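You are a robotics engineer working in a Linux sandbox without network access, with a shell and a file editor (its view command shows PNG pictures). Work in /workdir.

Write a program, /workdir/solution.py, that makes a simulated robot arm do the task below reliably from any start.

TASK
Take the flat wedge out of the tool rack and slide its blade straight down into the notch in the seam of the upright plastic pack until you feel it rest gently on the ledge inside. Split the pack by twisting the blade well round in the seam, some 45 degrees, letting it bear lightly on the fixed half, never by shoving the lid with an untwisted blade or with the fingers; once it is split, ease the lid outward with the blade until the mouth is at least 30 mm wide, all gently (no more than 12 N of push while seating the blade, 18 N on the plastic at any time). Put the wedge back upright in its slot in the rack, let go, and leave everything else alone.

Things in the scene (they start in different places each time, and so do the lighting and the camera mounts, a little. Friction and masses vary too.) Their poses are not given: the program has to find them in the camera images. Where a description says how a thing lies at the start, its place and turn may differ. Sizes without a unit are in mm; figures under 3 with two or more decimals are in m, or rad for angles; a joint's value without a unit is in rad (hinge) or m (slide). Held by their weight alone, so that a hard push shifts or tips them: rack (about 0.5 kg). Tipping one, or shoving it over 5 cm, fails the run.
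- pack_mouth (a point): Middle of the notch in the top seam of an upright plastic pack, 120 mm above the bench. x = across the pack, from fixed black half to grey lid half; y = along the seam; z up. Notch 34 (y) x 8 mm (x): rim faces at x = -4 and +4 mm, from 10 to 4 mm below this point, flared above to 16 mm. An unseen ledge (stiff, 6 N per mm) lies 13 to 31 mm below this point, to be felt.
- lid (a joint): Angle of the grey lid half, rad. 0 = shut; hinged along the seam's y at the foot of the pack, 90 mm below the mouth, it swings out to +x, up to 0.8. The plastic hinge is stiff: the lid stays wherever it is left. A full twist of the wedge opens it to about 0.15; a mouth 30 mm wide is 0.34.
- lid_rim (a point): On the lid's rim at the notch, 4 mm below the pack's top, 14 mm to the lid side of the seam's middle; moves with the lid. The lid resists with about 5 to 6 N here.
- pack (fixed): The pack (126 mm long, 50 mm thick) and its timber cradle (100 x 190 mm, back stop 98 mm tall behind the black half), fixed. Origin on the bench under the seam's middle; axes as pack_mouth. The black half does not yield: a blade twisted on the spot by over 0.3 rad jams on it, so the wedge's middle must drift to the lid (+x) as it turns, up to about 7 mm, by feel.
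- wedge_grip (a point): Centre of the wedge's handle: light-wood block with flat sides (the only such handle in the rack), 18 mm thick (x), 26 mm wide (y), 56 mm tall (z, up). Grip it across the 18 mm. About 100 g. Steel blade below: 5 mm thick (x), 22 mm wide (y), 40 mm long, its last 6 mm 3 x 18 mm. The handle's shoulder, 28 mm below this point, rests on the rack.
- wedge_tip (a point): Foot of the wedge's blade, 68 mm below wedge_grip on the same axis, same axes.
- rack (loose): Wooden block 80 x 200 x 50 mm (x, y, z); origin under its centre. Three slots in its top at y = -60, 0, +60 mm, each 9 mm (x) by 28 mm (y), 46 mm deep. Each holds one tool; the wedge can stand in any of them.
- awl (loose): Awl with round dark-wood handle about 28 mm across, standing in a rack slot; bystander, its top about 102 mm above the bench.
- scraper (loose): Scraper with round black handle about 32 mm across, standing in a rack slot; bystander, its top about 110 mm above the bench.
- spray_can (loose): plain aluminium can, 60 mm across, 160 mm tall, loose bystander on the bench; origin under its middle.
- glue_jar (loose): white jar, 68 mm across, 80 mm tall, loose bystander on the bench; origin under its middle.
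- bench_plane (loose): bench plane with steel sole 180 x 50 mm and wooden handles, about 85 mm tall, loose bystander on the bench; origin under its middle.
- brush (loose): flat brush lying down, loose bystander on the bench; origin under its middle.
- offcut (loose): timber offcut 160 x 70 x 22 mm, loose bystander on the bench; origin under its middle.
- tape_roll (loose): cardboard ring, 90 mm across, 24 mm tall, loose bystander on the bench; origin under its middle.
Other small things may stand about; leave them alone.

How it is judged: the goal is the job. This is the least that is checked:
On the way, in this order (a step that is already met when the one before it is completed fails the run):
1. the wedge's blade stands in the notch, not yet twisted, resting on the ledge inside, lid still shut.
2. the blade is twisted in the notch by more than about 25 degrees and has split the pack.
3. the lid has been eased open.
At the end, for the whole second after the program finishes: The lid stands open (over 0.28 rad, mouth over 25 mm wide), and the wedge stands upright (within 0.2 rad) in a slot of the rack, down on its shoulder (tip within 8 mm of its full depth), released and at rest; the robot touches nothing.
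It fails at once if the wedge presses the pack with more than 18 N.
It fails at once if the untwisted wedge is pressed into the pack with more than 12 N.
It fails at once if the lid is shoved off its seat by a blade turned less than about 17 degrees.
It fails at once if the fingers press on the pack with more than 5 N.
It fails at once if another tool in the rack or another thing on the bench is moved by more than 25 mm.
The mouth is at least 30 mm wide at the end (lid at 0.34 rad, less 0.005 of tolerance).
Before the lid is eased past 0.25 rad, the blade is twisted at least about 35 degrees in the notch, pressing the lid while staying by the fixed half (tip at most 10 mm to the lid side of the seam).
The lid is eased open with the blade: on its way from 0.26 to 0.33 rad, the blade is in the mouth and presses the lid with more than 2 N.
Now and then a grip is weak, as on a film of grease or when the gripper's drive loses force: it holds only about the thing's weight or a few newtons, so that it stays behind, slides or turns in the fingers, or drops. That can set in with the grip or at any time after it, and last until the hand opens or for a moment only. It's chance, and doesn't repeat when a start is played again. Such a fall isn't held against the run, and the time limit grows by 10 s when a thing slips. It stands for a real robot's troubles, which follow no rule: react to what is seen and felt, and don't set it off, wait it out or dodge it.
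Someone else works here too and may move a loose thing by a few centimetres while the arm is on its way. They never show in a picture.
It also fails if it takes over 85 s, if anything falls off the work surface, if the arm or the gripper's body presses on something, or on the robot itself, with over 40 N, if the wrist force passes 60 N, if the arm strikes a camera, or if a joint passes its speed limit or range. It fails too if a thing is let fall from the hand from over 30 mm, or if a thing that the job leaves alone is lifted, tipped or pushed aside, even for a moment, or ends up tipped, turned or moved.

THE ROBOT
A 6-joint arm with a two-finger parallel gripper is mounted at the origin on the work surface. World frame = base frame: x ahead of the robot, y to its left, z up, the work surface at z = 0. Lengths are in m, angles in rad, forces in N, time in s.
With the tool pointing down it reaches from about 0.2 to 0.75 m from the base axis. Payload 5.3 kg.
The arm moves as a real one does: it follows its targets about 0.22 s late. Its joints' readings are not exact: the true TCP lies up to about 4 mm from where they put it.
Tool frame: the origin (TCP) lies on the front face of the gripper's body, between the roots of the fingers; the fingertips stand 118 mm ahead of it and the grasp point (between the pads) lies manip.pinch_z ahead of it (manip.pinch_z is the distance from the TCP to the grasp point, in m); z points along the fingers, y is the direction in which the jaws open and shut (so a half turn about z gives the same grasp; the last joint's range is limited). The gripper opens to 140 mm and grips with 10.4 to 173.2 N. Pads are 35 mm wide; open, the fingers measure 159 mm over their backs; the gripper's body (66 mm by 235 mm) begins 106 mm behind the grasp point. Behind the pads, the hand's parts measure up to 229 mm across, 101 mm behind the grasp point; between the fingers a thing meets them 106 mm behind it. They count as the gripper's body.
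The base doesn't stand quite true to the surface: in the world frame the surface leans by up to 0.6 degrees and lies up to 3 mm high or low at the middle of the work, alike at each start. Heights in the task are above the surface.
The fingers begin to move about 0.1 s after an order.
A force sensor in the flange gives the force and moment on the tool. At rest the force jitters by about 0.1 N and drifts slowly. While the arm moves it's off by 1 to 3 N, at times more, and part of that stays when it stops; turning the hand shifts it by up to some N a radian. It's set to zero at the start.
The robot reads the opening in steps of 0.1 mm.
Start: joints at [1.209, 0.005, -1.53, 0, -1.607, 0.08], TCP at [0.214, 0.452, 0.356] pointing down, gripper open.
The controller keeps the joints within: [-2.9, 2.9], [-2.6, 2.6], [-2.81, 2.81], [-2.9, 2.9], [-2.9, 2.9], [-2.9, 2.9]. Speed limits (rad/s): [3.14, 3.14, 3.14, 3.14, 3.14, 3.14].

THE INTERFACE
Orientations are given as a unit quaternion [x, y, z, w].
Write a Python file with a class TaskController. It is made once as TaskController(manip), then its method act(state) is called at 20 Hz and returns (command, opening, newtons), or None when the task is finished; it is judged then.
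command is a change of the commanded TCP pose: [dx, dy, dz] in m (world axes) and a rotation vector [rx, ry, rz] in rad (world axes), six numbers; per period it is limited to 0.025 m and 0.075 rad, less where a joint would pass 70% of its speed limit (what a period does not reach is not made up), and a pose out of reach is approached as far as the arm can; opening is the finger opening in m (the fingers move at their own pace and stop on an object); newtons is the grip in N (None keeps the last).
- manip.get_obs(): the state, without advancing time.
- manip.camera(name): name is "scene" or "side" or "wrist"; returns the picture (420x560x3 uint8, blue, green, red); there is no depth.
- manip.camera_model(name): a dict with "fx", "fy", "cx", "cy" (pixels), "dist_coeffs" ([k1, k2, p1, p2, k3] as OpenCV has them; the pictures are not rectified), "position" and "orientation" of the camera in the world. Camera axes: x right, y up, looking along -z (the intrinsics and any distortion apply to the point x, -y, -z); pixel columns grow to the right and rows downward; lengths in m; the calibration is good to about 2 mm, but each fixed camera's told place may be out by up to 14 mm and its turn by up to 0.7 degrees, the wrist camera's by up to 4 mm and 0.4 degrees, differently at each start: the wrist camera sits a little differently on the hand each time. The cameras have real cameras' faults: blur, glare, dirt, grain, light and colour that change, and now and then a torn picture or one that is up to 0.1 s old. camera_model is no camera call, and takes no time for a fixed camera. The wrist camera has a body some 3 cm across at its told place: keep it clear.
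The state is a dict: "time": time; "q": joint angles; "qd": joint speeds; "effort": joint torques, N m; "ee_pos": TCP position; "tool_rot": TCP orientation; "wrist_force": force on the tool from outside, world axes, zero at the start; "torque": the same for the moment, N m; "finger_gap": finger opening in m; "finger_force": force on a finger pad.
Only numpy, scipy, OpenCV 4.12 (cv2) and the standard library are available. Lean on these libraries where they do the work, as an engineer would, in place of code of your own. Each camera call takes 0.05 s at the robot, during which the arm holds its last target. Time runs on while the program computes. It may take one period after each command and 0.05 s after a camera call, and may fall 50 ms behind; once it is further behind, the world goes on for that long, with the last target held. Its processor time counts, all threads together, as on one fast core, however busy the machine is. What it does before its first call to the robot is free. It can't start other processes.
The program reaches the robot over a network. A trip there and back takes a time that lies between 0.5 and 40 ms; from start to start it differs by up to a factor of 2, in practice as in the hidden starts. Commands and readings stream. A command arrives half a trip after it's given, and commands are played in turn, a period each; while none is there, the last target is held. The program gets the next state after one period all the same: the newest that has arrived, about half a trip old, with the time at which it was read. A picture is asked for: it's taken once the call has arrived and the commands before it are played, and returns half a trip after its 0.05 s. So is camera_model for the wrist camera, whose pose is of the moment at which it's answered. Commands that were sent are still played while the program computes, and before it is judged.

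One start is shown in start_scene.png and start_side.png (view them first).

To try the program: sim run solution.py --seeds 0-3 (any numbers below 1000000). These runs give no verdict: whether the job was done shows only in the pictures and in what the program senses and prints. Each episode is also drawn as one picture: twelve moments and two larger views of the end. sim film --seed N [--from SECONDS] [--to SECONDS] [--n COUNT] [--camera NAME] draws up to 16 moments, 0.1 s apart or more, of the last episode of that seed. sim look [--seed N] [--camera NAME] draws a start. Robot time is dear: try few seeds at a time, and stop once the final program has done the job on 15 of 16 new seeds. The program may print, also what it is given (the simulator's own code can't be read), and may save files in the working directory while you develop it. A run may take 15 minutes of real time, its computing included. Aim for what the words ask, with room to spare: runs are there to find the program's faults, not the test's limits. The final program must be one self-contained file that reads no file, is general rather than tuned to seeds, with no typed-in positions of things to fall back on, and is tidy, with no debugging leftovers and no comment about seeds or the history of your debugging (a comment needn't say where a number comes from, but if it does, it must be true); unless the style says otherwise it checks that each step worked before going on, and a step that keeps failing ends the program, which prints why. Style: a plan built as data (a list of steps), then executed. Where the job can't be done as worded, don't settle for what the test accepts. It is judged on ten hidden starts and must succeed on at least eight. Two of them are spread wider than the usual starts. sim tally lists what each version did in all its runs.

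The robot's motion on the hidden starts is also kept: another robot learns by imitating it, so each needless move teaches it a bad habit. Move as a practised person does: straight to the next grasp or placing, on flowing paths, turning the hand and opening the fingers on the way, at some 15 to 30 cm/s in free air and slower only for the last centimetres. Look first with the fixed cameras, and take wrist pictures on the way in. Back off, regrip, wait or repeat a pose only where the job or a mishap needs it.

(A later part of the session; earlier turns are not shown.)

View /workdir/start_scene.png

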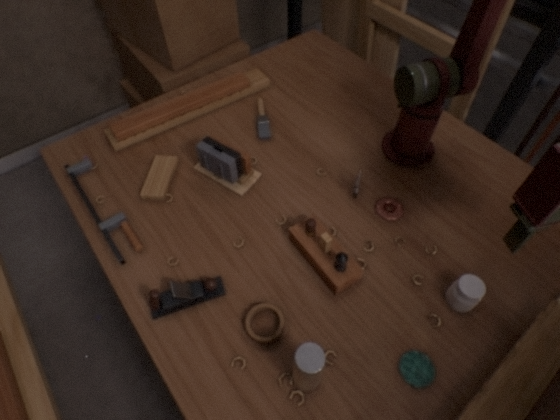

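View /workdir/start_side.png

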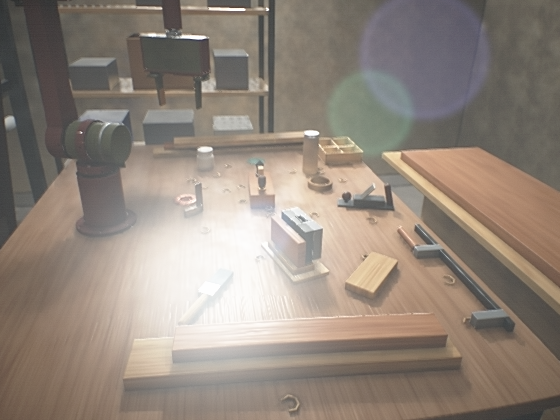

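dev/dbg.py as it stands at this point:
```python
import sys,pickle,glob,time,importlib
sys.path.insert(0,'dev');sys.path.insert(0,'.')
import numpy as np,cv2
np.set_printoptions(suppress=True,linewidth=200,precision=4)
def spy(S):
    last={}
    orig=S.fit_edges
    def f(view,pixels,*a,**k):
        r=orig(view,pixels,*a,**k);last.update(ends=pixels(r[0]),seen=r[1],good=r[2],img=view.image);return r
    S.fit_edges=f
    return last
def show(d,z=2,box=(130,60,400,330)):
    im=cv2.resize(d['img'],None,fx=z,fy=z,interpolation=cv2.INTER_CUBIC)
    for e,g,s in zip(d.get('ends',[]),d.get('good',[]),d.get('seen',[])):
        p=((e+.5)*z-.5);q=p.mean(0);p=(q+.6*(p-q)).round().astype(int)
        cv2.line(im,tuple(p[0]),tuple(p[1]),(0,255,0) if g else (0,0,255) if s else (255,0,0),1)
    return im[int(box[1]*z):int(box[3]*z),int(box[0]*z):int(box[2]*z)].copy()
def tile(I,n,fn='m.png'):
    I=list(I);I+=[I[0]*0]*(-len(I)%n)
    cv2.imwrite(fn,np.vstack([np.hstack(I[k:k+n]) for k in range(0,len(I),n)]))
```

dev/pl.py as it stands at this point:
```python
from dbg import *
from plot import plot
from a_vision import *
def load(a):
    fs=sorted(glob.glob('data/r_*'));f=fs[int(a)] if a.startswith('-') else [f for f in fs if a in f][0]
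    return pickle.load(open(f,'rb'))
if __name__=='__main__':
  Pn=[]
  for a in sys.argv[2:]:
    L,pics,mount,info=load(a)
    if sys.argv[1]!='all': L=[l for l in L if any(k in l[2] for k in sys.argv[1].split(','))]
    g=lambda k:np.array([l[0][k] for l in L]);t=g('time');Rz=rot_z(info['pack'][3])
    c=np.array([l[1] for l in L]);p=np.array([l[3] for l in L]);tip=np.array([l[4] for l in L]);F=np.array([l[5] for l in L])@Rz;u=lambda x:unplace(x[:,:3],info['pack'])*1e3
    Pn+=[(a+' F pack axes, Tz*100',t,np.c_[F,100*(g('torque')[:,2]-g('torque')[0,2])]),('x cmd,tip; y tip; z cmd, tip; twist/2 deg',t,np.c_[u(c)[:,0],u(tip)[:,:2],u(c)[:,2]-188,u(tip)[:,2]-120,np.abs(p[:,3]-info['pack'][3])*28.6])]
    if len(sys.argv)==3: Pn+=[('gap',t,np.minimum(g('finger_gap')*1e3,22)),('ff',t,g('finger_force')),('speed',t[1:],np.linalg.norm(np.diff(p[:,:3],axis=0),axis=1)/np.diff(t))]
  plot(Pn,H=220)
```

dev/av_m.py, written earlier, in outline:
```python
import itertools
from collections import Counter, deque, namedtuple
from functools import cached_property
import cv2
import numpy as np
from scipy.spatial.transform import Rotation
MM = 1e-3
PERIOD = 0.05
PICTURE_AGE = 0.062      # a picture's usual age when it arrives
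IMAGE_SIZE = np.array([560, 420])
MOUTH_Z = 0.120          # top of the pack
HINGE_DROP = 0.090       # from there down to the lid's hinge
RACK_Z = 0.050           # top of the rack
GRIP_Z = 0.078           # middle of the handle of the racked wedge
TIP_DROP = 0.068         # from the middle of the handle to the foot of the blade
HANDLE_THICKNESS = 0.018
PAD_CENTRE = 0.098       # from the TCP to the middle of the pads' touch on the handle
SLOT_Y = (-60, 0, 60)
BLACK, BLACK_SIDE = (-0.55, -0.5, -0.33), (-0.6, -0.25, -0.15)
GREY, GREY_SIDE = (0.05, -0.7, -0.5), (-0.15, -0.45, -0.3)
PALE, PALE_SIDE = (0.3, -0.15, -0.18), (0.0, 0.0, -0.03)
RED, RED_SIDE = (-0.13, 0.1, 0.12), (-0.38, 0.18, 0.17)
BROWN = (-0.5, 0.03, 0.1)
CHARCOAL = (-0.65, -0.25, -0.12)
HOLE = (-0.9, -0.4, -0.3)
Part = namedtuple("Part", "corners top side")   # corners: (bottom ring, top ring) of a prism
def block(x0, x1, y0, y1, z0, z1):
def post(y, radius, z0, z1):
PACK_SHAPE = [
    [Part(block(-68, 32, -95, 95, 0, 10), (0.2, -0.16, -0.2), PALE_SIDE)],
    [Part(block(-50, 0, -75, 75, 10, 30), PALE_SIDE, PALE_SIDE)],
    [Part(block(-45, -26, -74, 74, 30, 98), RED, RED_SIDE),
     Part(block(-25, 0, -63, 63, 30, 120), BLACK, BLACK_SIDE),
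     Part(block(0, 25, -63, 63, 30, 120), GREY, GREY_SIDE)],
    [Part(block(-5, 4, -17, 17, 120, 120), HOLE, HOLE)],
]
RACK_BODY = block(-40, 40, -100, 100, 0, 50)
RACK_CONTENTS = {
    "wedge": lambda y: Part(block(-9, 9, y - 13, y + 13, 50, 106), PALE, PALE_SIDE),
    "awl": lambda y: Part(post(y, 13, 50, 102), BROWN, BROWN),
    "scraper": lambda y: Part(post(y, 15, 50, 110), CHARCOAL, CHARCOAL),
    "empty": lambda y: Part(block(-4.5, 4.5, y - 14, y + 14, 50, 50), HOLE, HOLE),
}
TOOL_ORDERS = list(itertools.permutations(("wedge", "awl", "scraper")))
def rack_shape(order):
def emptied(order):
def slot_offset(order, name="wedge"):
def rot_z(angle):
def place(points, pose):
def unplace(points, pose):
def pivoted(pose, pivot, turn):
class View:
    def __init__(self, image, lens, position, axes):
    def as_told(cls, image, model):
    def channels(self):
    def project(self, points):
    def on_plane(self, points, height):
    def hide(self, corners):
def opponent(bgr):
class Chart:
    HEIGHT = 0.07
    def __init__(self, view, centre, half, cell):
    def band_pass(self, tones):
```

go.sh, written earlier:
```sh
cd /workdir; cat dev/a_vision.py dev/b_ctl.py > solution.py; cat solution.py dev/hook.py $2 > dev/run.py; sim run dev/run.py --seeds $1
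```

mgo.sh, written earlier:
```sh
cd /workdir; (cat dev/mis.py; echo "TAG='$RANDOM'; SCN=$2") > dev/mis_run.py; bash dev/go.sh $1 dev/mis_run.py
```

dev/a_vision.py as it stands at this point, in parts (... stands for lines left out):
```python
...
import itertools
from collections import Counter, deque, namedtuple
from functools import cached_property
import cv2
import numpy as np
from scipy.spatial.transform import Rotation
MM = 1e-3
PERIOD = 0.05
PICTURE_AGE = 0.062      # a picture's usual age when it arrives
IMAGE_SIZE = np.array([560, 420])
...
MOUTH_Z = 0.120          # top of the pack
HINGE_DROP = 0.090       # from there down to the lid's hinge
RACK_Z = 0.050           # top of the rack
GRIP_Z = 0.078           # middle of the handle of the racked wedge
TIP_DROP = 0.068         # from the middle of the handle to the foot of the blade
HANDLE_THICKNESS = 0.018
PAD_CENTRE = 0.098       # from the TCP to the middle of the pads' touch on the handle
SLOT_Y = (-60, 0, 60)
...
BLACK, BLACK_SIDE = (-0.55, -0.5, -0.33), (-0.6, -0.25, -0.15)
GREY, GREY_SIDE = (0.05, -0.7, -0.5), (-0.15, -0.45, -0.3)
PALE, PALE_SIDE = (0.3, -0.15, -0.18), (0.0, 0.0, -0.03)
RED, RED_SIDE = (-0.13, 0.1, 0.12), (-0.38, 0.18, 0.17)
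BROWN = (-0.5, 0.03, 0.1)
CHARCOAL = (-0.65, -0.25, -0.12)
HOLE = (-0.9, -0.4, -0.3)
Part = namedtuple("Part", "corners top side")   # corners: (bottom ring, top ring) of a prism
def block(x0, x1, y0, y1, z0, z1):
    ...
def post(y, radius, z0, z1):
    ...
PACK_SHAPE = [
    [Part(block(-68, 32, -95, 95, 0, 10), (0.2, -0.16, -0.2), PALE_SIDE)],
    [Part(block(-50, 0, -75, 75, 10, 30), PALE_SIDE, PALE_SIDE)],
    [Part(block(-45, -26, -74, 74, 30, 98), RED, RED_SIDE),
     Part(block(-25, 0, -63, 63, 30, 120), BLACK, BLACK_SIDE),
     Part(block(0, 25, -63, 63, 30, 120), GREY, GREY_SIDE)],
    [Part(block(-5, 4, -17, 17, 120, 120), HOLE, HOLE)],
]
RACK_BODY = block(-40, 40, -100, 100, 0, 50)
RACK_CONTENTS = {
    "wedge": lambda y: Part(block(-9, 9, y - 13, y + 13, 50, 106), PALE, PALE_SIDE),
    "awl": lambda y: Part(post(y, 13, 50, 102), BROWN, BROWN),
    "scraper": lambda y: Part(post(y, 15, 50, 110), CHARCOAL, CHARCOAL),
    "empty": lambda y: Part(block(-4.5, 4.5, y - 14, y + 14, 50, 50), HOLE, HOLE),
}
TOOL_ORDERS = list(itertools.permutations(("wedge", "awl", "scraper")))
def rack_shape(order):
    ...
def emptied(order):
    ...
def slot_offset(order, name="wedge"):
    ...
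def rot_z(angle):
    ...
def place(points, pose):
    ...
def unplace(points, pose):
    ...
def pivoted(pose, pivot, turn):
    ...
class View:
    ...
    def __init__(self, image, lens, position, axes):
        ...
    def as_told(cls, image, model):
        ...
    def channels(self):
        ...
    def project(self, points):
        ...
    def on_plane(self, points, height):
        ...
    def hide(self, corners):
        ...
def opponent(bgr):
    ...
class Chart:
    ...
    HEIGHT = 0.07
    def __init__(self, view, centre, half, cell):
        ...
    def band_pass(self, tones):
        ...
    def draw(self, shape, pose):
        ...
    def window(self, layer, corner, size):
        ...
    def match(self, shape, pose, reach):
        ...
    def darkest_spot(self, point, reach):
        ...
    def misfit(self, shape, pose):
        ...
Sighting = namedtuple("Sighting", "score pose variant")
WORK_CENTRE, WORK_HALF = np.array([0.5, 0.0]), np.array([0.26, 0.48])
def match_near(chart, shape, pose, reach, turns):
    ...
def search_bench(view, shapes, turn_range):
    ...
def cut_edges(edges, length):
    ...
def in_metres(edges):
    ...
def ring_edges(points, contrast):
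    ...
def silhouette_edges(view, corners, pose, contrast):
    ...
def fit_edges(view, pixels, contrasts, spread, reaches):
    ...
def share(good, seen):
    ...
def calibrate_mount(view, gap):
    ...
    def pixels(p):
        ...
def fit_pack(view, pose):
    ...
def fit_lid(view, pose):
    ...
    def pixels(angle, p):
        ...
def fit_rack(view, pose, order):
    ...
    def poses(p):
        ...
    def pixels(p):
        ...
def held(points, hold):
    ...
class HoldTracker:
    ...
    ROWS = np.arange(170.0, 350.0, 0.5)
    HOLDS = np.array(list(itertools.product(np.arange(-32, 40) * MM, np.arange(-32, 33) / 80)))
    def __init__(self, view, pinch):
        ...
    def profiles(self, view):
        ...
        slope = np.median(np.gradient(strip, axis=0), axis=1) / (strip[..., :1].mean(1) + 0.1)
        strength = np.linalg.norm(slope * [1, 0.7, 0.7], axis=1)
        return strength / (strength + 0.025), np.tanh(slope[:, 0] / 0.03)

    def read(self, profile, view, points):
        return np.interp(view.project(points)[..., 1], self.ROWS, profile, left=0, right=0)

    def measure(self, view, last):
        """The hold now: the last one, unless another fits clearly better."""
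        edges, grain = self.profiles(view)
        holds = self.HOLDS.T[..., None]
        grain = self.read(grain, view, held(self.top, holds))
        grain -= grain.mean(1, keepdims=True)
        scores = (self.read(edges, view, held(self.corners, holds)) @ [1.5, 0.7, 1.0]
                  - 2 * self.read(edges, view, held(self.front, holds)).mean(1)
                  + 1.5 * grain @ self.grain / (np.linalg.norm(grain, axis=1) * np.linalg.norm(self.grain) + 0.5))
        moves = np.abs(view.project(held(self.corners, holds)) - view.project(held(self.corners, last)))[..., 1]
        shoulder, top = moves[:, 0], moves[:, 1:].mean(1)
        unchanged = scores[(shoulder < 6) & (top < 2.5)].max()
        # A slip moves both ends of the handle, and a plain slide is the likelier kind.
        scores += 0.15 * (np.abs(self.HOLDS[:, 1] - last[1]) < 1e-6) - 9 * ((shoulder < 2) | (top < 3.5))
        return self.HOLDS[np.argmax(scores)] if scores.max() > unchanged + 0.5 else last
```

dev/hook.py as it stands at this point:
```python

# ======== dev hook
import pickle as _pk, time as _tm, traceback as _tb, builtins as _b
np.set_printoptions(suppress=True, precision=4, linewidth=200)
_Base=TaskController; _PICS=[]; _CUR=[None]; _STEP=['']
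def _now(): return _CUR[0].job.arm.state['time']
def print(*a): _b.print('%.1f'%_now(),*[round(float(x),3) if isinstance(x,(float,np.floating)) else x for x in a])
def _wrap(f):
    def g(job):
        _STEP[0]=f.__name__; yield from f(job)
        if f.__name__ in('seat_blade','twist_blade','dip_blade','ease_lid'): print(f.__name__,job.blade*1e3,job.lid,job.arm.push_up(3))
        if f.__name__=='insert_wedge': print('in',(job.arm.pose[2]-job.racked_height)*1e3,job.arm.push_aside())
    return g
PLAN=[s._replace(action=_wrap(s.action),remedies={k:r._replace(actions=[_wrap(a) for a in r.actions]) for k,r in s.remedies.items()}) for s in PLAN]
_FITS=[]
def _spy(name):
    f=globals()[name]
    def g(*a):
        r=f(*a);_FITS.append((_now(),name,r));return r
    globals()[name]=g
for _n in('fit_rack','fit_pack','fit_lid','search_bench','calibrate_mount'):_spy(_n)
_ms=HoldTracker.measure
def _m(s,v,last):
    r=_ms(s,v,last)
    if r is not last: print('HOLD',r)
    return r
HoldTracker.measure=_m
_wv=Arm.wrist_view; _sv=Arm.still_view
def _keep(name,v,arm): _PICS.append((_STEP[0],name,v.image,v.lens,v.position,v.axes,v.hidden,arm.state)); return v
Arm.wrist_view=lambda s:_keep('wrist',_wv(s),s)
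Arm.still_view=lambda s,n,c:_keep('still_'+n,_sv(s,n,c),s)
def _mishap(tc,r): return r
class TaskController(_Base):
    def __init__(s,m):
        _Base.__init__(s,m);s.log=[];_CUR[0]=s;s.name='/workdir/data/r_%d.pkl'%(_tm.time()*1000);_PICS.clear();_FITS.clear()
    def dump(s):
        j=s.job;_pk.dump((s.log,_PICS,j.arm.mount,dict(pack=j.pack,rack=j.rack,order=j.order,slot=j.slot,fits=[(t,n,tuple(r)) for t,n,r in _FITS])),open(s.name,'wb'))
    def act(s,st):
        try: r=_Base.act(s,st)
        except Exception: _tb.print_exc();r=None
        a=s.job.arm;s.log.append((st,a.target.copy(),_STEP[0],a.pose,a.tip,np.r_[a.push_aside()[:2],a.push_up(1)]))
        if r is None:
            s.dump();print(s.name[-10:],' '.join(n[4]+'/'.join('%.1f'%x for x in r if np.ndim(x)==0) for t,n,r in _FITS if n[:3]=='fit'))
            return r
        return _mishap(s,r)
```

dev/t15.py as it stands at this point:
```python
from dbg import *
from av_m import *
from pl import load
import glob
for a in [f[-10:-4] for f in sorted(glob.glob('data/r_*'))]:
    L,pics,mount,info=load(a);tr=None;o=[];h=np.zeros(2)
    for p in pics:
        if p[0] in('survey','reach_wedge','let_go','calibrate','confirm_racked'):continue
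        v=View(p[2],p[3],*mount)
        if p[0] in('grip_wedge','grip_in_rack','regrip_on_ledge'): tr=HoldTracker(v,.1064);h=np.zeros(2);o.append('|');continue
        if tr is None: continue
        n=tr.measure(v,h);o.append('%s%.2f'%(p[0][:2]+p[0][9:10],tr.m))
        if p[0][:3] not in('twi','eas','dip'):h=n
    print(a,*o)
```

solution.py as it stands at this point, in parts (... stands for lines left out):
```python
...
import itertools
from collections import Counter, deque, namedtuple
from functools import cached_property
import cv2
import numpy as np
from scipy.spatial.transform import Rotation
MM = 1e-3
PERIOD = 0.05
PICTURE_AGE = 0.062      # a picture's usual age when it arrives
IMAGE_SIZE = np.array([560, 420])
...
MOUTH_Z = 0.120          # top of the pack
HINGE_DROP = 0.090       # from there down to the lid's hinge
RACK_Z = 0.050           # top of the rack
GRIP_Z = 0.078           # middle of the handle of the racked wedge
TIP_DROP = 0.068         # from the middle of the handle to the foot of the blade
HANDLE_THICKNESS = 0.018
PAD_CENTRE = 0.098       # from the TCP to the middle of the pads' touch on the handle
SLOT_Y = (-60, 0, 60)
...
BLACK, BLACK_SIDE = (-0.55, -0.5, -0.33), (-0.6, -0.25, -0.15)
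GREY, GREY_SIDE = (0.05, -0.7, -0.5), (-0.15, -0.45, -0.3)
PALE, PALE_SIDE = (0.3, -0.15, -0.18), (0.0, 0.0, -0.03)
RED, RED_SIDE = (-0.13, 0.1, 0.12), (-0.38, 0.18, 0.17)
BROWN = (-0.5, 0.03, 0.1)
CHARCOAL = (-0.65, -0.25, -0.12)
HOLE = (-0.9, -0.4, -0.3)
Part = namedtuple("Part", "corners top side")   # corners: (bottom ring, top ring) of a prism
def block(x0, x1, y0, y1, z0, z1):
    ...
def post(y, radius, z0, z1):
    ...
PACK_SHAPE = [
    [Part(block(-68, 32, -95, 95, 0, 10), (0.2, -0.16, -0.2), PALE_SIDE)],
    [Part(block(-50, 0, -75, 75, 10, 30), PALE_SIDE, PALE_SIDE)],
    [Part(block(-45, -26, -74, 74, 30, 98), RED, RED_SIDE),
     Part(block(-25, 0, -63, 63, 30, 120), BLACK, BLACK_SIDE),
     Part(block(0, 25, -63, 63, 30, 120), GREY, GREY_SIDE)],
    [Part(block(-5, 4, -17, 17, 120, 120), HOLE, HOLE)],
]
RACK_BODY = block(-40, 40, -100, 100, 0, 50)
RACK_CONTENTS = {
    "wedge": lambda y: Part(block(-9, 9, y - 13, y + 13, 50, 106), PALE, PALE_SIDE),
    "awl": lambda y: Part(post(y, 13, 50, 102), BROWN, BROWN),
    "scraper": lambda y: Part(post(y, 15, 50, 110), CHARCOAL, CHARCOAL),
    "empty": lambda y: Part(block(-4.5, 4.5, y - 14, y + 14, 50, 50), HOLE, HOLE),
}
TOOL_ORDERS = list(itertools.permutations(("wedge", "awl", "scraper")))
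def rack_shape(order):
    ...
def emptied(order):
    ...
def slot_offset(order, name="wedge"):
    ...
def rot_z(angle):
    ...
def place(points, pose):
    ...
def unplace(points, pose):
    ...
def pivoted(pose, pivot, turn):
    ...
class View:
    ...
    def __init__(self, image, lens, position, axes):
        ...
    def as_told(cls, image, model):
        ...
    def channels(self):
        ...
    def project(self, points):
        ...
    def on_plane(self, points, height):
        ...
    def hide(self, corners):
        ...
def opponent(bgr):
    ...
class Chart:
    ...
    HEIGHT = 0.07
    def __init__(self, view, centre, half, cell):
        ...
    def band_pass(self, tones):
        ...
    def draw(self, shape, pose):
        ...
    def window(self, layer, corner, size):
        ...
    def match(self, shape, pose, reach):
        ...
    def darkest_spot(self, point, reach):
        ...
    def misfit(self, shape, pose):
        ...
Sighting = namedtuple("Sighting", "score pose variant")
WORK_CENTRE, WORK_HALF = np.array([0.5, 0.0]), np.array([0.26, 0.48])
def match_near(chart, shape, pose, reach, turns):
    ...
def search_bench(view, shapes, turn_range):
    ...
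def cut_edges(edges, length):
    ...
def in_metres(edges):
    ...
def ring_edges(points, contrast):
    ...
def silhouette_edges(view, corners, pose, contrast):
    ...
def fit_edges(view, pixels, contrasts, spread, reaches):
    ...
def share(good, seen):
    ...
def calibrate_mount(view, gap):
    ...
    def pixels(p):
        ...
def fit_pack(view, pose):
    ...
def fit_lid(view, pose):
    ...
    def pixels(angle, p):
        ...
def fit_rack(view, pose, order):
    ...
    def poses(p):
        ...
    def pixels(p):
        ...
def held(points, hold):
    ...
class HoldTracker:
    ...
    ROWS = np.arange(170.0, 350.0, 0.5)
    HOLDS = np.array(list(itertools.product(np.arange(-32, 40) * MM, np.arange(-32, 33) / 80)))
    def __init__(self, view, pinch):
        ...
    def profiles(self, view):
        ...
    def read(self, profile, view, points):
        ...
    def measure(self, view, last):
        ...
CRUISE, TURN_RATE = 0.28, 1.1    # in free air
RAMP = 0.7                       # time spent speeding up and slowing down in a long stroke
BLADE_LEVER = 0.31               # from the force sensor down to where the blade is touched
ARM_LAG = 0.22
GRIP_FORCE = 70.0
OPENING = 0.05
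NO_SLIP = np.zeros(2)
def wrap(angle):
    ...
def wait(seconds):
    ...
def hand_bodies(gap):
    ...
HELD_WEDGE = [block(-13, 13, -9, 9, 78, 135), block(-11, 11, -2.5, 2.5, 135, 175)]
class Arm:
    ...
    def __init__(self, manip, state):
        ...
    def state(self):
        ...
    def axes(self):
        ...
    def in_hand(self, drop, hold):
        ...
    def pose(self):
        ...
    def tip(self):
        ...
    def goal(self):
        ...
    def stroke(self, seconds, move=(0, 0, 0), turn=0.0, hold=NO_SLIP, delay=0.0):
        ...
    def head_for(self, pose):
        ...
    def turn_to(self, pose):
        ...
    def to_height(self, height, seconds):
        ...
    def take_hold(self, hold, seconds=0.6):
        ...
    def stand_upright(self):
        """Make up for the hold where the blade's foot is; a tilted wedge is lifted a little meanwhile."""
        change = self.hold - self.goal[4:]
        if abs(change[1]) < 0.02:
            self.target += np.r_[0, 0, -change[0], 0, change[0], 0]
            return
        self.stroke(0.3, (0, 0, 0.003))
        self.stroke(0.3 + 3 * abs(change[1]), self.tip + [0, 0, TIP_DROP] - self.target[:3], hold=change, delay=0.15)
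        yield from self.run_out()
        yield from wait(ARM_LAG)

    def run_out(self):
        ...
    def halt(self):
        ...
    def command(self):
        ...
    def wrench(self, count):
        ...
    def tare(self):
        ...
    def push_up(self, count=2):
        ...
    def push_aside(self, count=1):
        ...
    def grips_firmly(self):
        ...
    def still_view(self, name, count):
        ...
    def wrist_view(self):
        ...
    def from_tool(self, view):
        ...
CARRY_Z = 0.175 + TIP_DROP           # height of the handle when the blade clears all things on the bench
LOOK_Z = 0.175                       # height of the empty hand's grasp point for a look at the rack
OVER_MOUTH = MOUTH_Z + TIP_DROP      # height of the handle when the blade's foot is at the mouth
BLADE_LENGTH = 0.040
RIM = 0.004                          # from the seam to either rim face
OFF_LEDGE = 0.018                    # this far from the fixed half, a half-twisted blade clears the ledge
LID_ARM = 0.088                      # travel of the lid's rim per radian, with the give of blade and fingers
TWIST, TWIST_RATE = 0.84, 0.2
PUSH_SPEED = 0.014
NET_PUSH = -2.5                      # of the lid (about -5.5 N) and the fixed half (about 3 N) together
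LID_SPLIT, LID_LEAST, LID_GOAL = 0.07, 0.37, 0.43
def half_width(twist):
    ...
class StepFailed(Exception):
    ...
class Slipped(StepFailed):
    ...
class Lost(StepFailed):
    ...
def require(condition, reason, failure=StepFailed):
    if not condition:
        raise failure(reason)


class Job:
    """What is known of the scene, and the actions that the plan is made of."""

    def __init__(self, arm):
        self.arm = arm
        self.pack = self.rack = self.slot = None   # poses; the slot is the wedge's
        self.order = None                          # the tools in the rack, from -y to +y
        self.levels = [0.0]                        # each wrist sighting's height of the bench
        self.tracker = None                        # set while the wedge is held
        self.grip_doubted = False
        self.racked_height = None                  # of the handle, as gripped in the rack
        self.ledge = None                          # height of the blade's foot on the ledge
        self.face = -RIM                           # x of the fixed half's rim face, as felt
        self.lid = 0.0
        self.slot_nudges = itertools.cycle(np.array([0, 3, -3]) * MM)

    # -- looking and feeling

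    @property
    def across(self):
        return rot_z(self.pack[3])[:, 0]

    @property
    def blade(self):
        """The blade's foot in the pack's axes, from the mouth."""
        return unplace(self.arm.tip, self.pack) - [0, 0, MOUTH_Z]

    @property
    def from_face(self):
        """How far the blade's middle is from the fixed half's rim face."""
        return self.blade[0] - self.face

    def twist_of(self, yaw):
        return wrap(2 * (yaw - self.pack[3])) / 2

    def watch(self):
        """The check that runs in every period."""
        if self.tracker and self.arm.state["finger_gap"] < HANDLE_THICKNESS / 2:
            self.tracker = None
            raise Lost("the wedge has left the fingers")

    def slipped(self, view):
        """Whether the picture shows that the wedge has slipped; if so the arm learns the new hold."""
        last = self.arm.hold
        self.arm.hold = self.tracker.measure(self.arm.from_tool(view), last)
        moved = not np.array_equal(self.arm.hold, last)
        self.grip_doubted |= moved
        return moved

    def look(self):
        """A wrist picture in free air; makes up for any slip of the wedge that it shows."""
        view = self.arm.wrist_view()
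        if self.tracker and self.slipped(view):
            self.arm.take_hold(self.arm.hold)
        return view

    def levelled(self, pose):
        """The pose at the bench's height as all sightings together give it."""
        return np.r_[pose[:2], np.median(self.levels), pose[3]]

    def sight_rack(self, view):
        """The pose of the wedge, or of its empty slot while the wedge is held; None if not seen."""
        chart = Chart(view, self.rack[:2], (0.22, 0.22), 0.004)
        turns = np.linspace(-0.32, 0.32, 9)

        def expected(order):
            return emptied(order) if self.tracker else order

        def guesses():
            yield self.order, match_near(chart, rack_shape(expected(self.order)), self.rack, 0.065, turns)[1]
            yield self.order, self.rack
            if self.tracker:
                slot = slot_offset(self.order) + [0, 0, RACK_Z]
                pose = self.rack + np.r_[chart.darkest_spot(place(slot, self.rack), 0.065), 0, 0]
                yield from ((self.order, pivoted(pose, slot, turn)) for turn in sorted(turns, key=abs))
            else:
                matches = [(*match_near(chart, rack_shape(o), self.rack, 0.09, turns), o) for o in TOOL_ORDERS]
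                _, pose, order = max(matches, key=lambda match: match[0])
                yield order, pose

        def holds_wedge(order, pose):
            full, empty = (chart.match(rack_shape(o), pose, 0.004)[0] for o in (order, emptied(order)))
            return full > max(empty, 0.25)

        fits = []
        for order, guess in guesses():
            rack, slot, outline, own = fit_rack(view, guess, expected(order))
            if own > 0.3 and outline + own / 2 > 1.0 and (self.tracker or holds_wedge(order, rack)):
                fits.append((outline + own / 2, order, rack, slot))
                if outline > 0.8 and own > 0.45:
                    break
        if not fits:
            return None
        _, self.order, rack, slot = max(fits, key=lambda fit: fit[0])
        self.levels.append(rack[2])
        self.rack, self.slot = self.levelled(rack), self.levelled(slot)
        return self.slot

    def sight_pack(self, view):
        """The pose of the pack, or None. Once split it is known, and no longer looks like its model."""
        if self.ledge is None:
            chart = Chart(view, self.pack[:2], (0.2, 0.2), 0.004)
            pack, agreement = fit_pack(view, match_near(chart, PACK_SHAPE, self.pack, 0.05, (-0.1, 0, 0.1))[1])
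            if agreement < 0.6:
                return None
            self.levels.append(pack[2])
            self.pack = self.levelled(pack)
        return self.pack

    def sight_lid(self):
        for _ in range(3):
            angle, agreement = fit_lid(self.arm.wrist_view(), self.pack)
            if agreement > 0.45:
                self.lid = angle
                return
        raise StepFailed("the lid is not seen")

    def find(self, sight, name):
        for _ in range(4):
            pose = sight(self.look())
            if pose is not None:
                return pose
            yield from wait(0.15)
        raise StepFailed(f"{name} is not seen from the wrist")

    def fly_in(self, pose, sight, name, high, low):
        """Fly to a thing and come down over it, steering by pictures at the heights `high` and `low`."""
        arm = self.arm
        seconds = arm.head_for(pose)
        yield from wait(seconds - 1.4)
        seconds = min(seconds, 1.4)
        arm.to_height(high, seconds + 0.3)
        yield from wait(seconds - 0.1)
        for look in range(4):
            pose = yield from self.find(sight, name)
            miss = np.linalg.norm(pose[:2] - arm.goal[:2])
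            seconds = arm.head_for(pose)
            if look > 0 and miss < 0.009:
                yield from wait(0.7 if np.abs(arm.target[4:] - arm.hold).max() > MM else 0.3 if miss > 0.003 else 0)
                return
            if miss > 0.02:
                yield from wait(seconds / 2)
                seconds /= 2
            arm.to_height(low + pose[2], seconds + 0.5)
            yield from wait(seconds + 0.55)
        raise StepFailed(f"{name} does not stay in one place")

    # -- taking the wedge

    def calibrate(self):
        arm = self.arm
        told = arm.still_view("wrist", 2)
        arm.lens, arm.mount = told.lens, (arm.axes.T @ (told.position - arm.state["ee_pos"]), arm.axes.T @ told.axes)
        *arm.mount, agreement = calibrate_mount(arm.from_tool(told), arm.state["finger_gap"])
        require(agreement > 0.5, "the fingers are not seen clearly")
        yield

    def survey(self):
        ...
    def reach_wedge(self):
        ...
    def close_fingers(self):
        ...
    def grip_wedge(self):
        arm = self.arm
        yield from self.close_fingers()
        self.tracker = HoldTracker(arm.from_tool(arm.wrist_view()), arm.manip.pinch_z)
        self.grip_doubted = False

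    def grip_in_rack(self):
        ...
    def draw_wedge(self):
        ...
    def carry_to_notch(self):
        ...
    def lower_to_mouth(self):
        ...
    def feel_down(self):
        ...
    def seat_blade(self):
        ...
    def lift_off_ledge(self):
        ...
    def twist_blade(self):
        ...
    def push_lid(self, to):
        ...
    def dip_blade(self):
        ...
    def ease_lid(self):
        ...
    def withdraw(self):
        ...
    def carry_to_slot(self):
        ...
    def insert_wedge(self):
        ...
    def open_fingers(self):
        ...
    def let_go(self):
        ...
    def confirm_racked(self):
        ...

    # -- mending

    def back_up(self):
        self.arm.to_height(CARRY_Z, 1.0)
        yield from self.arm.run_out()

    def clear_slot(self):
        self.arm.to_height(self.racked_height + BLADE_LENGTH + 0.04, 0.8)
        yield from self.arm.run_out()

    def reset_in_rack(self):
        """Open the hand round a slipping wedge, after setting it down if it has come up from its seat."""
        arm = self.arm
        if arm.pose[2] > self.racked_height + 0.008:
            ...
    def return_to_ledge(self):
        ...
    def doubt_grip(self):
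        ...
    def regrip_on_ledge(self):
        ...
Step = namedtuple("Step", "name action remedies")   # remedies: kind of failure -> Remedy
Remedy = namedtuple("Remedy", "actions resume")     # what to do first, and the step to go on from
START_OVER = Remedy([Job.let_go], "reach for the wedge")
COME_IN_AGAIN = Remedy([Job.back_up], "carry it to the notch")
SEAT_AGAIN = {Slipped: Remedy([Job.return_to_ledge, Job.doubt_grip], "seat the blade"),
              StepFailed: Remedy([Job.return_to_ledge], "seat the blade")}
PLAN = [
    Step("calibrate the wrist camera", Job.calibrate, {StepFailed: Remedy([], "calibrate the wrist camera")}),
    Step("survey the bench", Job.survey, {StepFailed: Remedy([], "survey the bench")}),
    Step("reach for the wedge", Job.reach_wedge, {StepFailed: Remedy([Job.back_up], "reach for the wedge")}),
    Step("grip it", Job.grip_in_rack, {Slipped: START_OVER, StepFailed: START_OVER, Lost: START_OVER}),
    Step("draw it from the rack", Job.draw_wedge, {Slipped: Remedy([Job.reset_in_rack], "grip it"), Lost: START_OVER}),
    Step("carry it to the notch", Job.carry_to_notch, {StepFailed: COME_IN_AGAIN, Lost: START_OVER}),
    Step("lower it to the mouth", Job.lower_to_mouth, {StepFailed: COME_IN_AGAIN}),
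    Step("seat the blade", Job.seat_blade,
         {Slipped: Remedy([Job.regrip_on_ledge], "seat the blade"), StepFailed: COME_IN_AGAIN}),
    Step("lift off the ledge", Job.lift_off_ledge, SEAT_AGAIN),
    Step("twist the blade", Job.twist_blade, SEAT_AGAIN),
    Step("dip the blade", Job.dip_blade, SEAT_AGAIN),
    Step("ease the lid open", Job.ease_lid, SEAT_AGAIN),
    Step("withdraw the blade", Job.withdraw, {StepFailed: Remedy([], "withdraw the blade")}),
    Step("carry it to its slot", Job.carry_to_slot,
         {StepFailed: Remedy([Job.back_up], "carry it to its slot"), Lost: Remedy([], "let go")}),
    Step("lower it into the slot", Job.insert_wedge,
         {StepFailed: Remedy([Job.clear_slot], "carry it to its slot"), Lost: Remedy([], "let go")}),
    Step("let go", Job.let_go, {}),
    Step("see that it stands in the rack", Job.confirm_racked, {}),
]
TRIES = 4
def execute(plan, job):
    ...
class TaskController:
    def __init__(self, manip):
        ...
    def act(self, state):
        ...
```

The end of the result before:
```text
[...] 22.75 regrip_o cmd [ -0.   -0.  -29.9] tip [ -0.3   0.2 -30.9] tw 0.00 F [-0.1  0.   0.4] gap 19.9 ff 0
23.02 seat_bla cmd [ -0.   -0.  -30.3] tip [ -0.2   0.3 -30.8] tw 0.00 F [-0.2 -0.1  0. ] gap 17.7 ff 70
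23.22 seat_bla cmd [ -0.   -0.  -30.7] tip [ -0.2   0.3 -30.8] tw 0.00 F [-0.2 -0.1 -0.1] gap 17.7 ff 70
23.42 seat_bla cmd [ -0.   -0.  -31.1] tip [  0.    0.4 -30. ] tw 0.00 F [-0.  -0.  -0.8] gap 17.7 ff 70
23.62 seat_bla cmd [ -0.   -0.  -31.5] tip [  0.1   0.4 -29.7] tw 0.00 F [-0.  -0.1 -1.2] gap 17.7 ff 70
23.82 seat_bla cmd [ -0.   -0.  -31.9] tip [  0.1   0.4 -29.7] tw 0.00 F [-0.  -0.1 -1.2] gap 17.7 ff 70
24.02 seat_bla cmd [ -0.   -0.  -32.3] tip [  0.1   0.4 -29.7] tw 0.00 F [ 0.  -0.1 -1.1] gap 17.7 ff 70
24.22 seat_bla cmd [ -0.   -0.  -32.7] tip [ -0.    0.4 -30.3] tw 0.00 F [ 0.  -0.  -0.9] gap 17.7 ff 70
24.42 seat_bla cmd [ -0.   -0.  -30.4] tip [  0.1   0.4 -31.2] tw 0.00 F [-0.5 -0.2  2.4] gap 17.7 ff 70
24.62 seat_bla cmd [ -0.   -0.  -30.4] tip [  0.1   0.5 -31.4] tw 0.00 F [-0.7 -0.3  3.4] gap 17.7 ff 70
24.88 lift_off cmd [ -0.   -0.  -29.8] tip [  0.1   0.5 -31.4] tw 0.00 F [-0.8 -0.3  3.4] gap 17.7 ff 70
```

```bash
cd /workdir && cat > dev/t20.py <<'E'
from dbg import *
from pl import load
L,*_=load('524139')
print([(round(l[0]['time'],2),round(l[0]['finger_force']),round(l[0]['finger_gap']*1e3,1),round(l[0]['wrist_force'][2],1)) for l in L if 10.3<l[0]['time']<16.4 and (l[0]['finger_force']<69 or abs(l[0]['finger_gap']-.0177)>5e-5 or 11.2<l[0]['time']<11.8)])
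E
python3 dev/t20.py
```

```text
[(11.02, 52, 17.8, np.float64(-0.9)), (11.07, 11, 17.9, np.float64(0.0)), (11.12, 7, 17.9, np.float64(0.5)), (11.22, 70, 17.7, np.float64(-0.5)), (11.27, 70, 17.7, np.float64(-0.3)), (11.32, 70, 17.7, np.float64(-1.2)), (11.37, 70, 17.7, np.float64(-0.3)), (11.42, 70, 17.7, np.float64(-1.0)), (11.47, 70, 17.7, np.float64(-0.9)), (11.52, 70, 17.7, np.float64(-0.8)), (11.57, 70, 17.7, np.float64(-1.2)), (11.62, 70, 17.7, np.float64(-1.4)), (11.67, 70, 17.7, np.float64(-0.8)), (11.72, 70, 17.7, np.float64(-0.9)), (11.77, 70, 17.7, np.float64(-0.8))]
```

```bash
cd /workdir && python3 - <<'E'
s=open('dev/a_vision.py').read()
def rep(a,b):
    global s
    assert s.count(a)==1,a
    s=s.replace(a,b)
rep('''    def measure(self, view, last):
        """The hold now: the last one, unless another fits clearly better."""
''','''    def measure(self, view, last, disturbed):
        """The hold now: the last one, unless another fits clearly better.

        Shadows on the handle can pass for a pitch, so only a disturbed wedge is taken to have pitched.
        """
''')
a=s.index("        moves = np.abs(view.project")
s=s[:a]+'''        pitches = self.HOLDS[:, 1]
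        scores -= 2 * np.abs(pitches)
        moves = np.abs(view.project(held(self.corners, holds)) - view.project(held(self.corners, last)))[..., 1]
        shoulder, top = moves[:, 0], moves[:, 1:].mean(1)
        unchanged = scores[(shoulder < 6) & (top < 2.5)].max()
        turned = np.abs(pitches - last[1]) > 1e-6
        scores -= np.where(top < 3.5, np.inf, np.where(turned, 0.15 if disturbed else np.inf, 0))
        return self.HOLDS[np.argmax(scores)] if scores.max() > unchanged + (0.3 if disturbed else 0.5) else last
'''
open('dev/a_vision.py','w').write(s)
s=open('dev/b_ctl.py').read()
rep('''        self.grip_doubted = False
        self.racked''','''        self.disturbed = False                     # the grip has slackened or the wedge has been knocked
        self.grip_doubted = False                  # the wedge has slipped in this grip
        self.racked''')
rep('''            raise Lost("the wedge has left the fingers")
''','''            raise Lost("the wedge has left the fingers")
        self.disturbed |= not self.arm.grips_firmly()
''')
a=s.index("    def slipped(self");b=s.index("    def look(self")
s=s[:a]+'''    def slipped(self, view):
        """Whether this picture and a second one show that the wedge has slipped; if so the arm learns the new hold."""
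        arm = self.arm
        for confirming in (False, True):
            picture = arm.wrist_view() if confirming else view
            hold = self.tracker.measure(arm.from_tool(picture), arm.hold, self.disturbed)
            if np.array_equal(hold, arm.hold):
                return False
        arm.hold, self.grip_doubted = hold, True
        return True

'''+s[b:]
rep('''        self.grip_doubted = False

''','''        self.disturbed = self.grip_doubted = False

''')
rep('''    def clear_slot(self):
''','''    def clear_slot(self):
        self.disturbed = True
''')
rep('''        arm = self.arm
        if arm.tip[2] < self.ledge - 0.001:
''','''        arm = self.arm
        self.disturbed = True
        if arm.tip[2] < self.ledge - 0.001:
''')
open('dev/b_ctl.py','w').write(s)
s=open('dev/hook.py').read()
s=s.replace("def _m(s,v,last):\n    r=_ms(s,v,last)","def _m(s,v,last,d):\n    r=_ms(s,v,last,d)").replace("print('HOLD',r)","print('HOLD',r,d)")
open('dev/hook.py','w').write(s)
E
sed 's/        return self.HOLDS\[np.argmax(scores)\] if/        self.m=scores.max()-unchanged;self.b=self.HOLDS[np.argmax(scores)]\n&/' dev/a_vision.py > dev/av_m.py
cat > dev/t15.py <<'E'
from dbg import *
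from av_m import *
from pl import load
import glob
for a in [f[-10:-4] for f in sorted(glob.glob('data/r_*'))]:
    L,pics,mount,info=load(a);tr=None;o=[];h=np.zeros(2);M=[]
    for p in pics:
        if p[0] in('survey','reach_wedge','let_go','calibrate','confirm_racked'):continue
        v=View(p[2],p[3],*mount)
        if p[0] in('grip_wedge','grip_in_rack','regrip_on_ledge'): tr=HoldTracker(v,.1064);h=np.zeros(2);continue
        if tr is None: continue
        tr.measure(v,h,False);m0=tr.m;n=tr.measure(v,h,True);M.append((m0,tr.m))
        if tr.m>-.1:o.append('%s %.2f/%.2f%s'%(p[0][:2]+p[0][9:10],m0,tr.m,tr.b.round(3)))
        if p[0][:3] not in('twi','eas','dip'):h=n
    print(a,np.max(M,0).round(2),*o)
E
python3 dev/t15.py
```

```text
891196 [-1.38 -0.73]
891565 [-1.61 -0.8 ]
891650 [-1.01 -0.82]
099458 [-1.82 -0.92]
099459 [-0.83 -0.7 ]
099565 [-1.44 -1.06]
099718 [-1.21 -1.01]
225327 [-1.25 -0.73]
229030 [-1.44 -0.77]
817391 [-1.2  -0.88]
817397 [-0.36 -0.2 ]
817400 [-1.12 -0.67]
817404 [-1.15 -1.08]
048972 [1.2 1.2] dre 1.20/1.20[0.017 0.   ]
049522 [1.74 1.74] see 1.74/1.74[-0.024  0.   ]
049623 [2.13 2.13] can 2.13/2.13[0.034 0.   ]
049766 [-1.79 -1.23]
397299 [0.92 0.92] dre 0.92/0.92[0.004 0.   ]
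397356 [1.99 1.99] see 1.99/1.99[-0.023  0.   ]
397404 [-0.7  -0.58]
397538 [1.32 1.94] ea 1.32/1.94[ 0.01  -0.025] cas 0.65/0.65[-0.027  0.   ] cas 0.15/1.22[0.039 0.05 ]
587873 [0.08 0.08] twd 0.08/0.08[0.004 0.   ]
588308 [-0.29 -0.19]
588342 [1.74 1.74] dre 1.74/1.74[0.006 0.   ]
588512 [-0.94 -0.94]
705460 [-0.67 -0.5 ]
707125 [-1.26 -0.8 ]
741270 [-1.51 -1.27]
800158 [0.09 0.09] twd 0.09/0.09[ 0.004 -0.025]
824788 [-2.19 -1.51]
832724 [0.08 0.08] twd 0.08/0.08[0.005 0.   ]
859972 [-0.9  -0.15]
932833 [-0.93 -0.73]
957907 [0.93 0.93] dre 0.93/0.93[0.005 0.   ]
959282 [-0.21 -0.21]
980646 [-1.39 -1.03]
055948 [-1.49 -0.78]
628452 [-0.1 -0.1] dre -0.10/-0.10[0.004 0.   ]
628550 [1.68 1.68] see 1.68/1.68[-0.013  0.   ] twd -0.03/-0.03[0.004 0.   ]
629013 [3.01 3.01] can 3.01/3.01[0.03 0.  ]
629506 [-0.37 -0.3 ]
524139 [1.3 1.3] see 1.13/1.13[0.005 0.   ] see 1.30/1.30[-0.006  0.   ]
526189 [-0.37  0.06] can -0.38/0.06[-0.012  0.275]
```

```bash
cd /workdir && python3 - <<'E'
s=open('dev/b_ctl.py').read()
a=s.index("    def fly_in");b=s.index("    # -- taking the wedge")
body=s[a:b].replace("yield from wait(","yield from self.coast(")
s=s[:a]+'''    def coast(self, seconds):
        """Let the strokes run, and look at the wedge as soon as a slackened grip is firm again."""
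        for _ in wait(seconds):
            slack = not self.arm.grips_firmly()
            yield
            if self.tracker and slack and self.arm.grips_firmly():
                self.look()

'''+body+s[b:]
open('dev/b_ctl.py','w').write(s)
E
sed -n '/def coast/,/taking the wedge/p' dev/b_ctl.py
bash dev/mgo.sh 206-207 "[('carry_to_notch',2.0,.0184,.09,False),('carry_to_slot',1.0,.0184,.09,False)]" | cut -c1-200
```

```text
    def coast(self, seconds):
        """Let the strokes run, and look at the wedge as soon as a slackened grip is firm again."""
        for _ in wait(seconds):
            slack = not self.arm.grips_firmly()
            yield
            if self.tracker and slack and self.arm.grips_firmly():
                self.look()

    def fly_in(self, pose, sight, name, high, low):
        """Fly to a thing and come down over it, steering by pictures at the heights `high` and `low`."""
        arm = self.arm
        seconds = arm.head_for(pose)
        yield from self.coast(seconds - 1.4)
        seconds = min(seconds, 1.4)
        arm.to_height(high, seconds + 0.3)
        yield from self.coast(seconds - 0.1)
        for look in range(4):
            pose = yield from self.find(sight, name)
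            miss = np.linalg.norm(pose[:2] - arm.goal[:2])
            seconds = arm.head_for(pose)
            if look > 0 and miss < 0.009:
                yield from self.coast(0.7 if np.abs(arm.target[4:] - arm.hold).max() > MM else 0.3 if miss > 0.003 else 0)
                return
            if miss > 0.02:
                yield from self.coast(seconds / 2)
                seconds /= 2
            arm.to_height(low + pose[2], seconds + 0.5)
            yield from self.coast(seconds + 0.55)
        raise StepFailed(f"{name} does not stay in one place")

    # -- taking the wedge
seed 206: ran (30.4 s, 0.75 s of it while the program computed)
  peaks (forces smoothed over 0.04 s; joint_speed as a share of its limit): {'wrist_N': 7.53, 'joint_speed': 0.44}
  printed:
    0.0 SCENARIO ('carry_to_slot', 1.0, 0.0184, 0.09, False)
    17.4 seat_blade [ -0.0475   0.6986 -29.3311] 0.0 3.56
    22.4 twist_blade [  5.8712   0.0013 -28.035 ] 0.121 -0.692
    22.4 dip_blade [  5.8712   0.0013 -28.035 ] 0.121 -0.692
    24.7 ease_lid [ 31.1423   0.0911 -29.0158] 0.426 -2.015
    27.0 At 'carry it to its slot': the wedge has left the fingers; going on from 'let go'.
    29.0 Done: the lid stands at 0.43 rad and the wedge is back in the rack.
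    29.0 915897.pkl r1.0/0.9 r0.9/0.7 p0.8 p1.0 l0.1/0.7 l0.4/0.9 r0.7/0.4 r0.6/0.6 r0.5/0.4 r0.8/0.3 r0.8/0.3 r0.5/0.0 r0.8/0.4 r0.9/0.3 r0.6/0.0
seed 207: ran (33.91 s, 0.46 s of it while the program computed)
  peaks (forces smoothed over 0.04 s; joint_speed as a share of its limit): {'wrist_N': 8.78, 'joint_speed': 0.34}
  printed:
    0.0 SCENARIO ('carry_to_notch', 2.0, 0.0184, 0.09, False)
    14.8 HOLD [0.008 0.   ] True
    14.9 seat_blade [  0.3592   0.0118 -15.8992] 0.0 4.65
    19.9 twist_blade [  5.8873  -0.0748 -14.4604] 0.127 -0.355
    22.1 dip_blade [ 15.9955   0.1933 -21.1714] 0.228 -0.857
    23.9 ease_lid [ 33.7197   0.248  -28.8815] 0.44 -2.485
    26.9 HOLD [0.008 0.   ] True
    27.0 HOLD [-0.023 -0.05 ] True
    27.9 HOLD [0.009  0.0125] True
    28.0 HOLD [0.008  0.0125] True
    31.3 in -0.492 [-1.5055  0.763   0.    ]
    32.6 Done: the lid stands at 0.44 rad and the wedge is back in the rack.
    32.6 915149.pkl r1.0/0.9 r1.0/0.7 p0.8 p1.0 l0.1/0.9 l0.2/0.9 l0.4/0.9 r1.0/1.0 r0.9/0.6 r1.0/0.7
seed 206 drawn, picture: /workdir/pics/film_86_206.png
seed 207 drawn, picture: /workdir/pics/film_86_207.png
2 run
```

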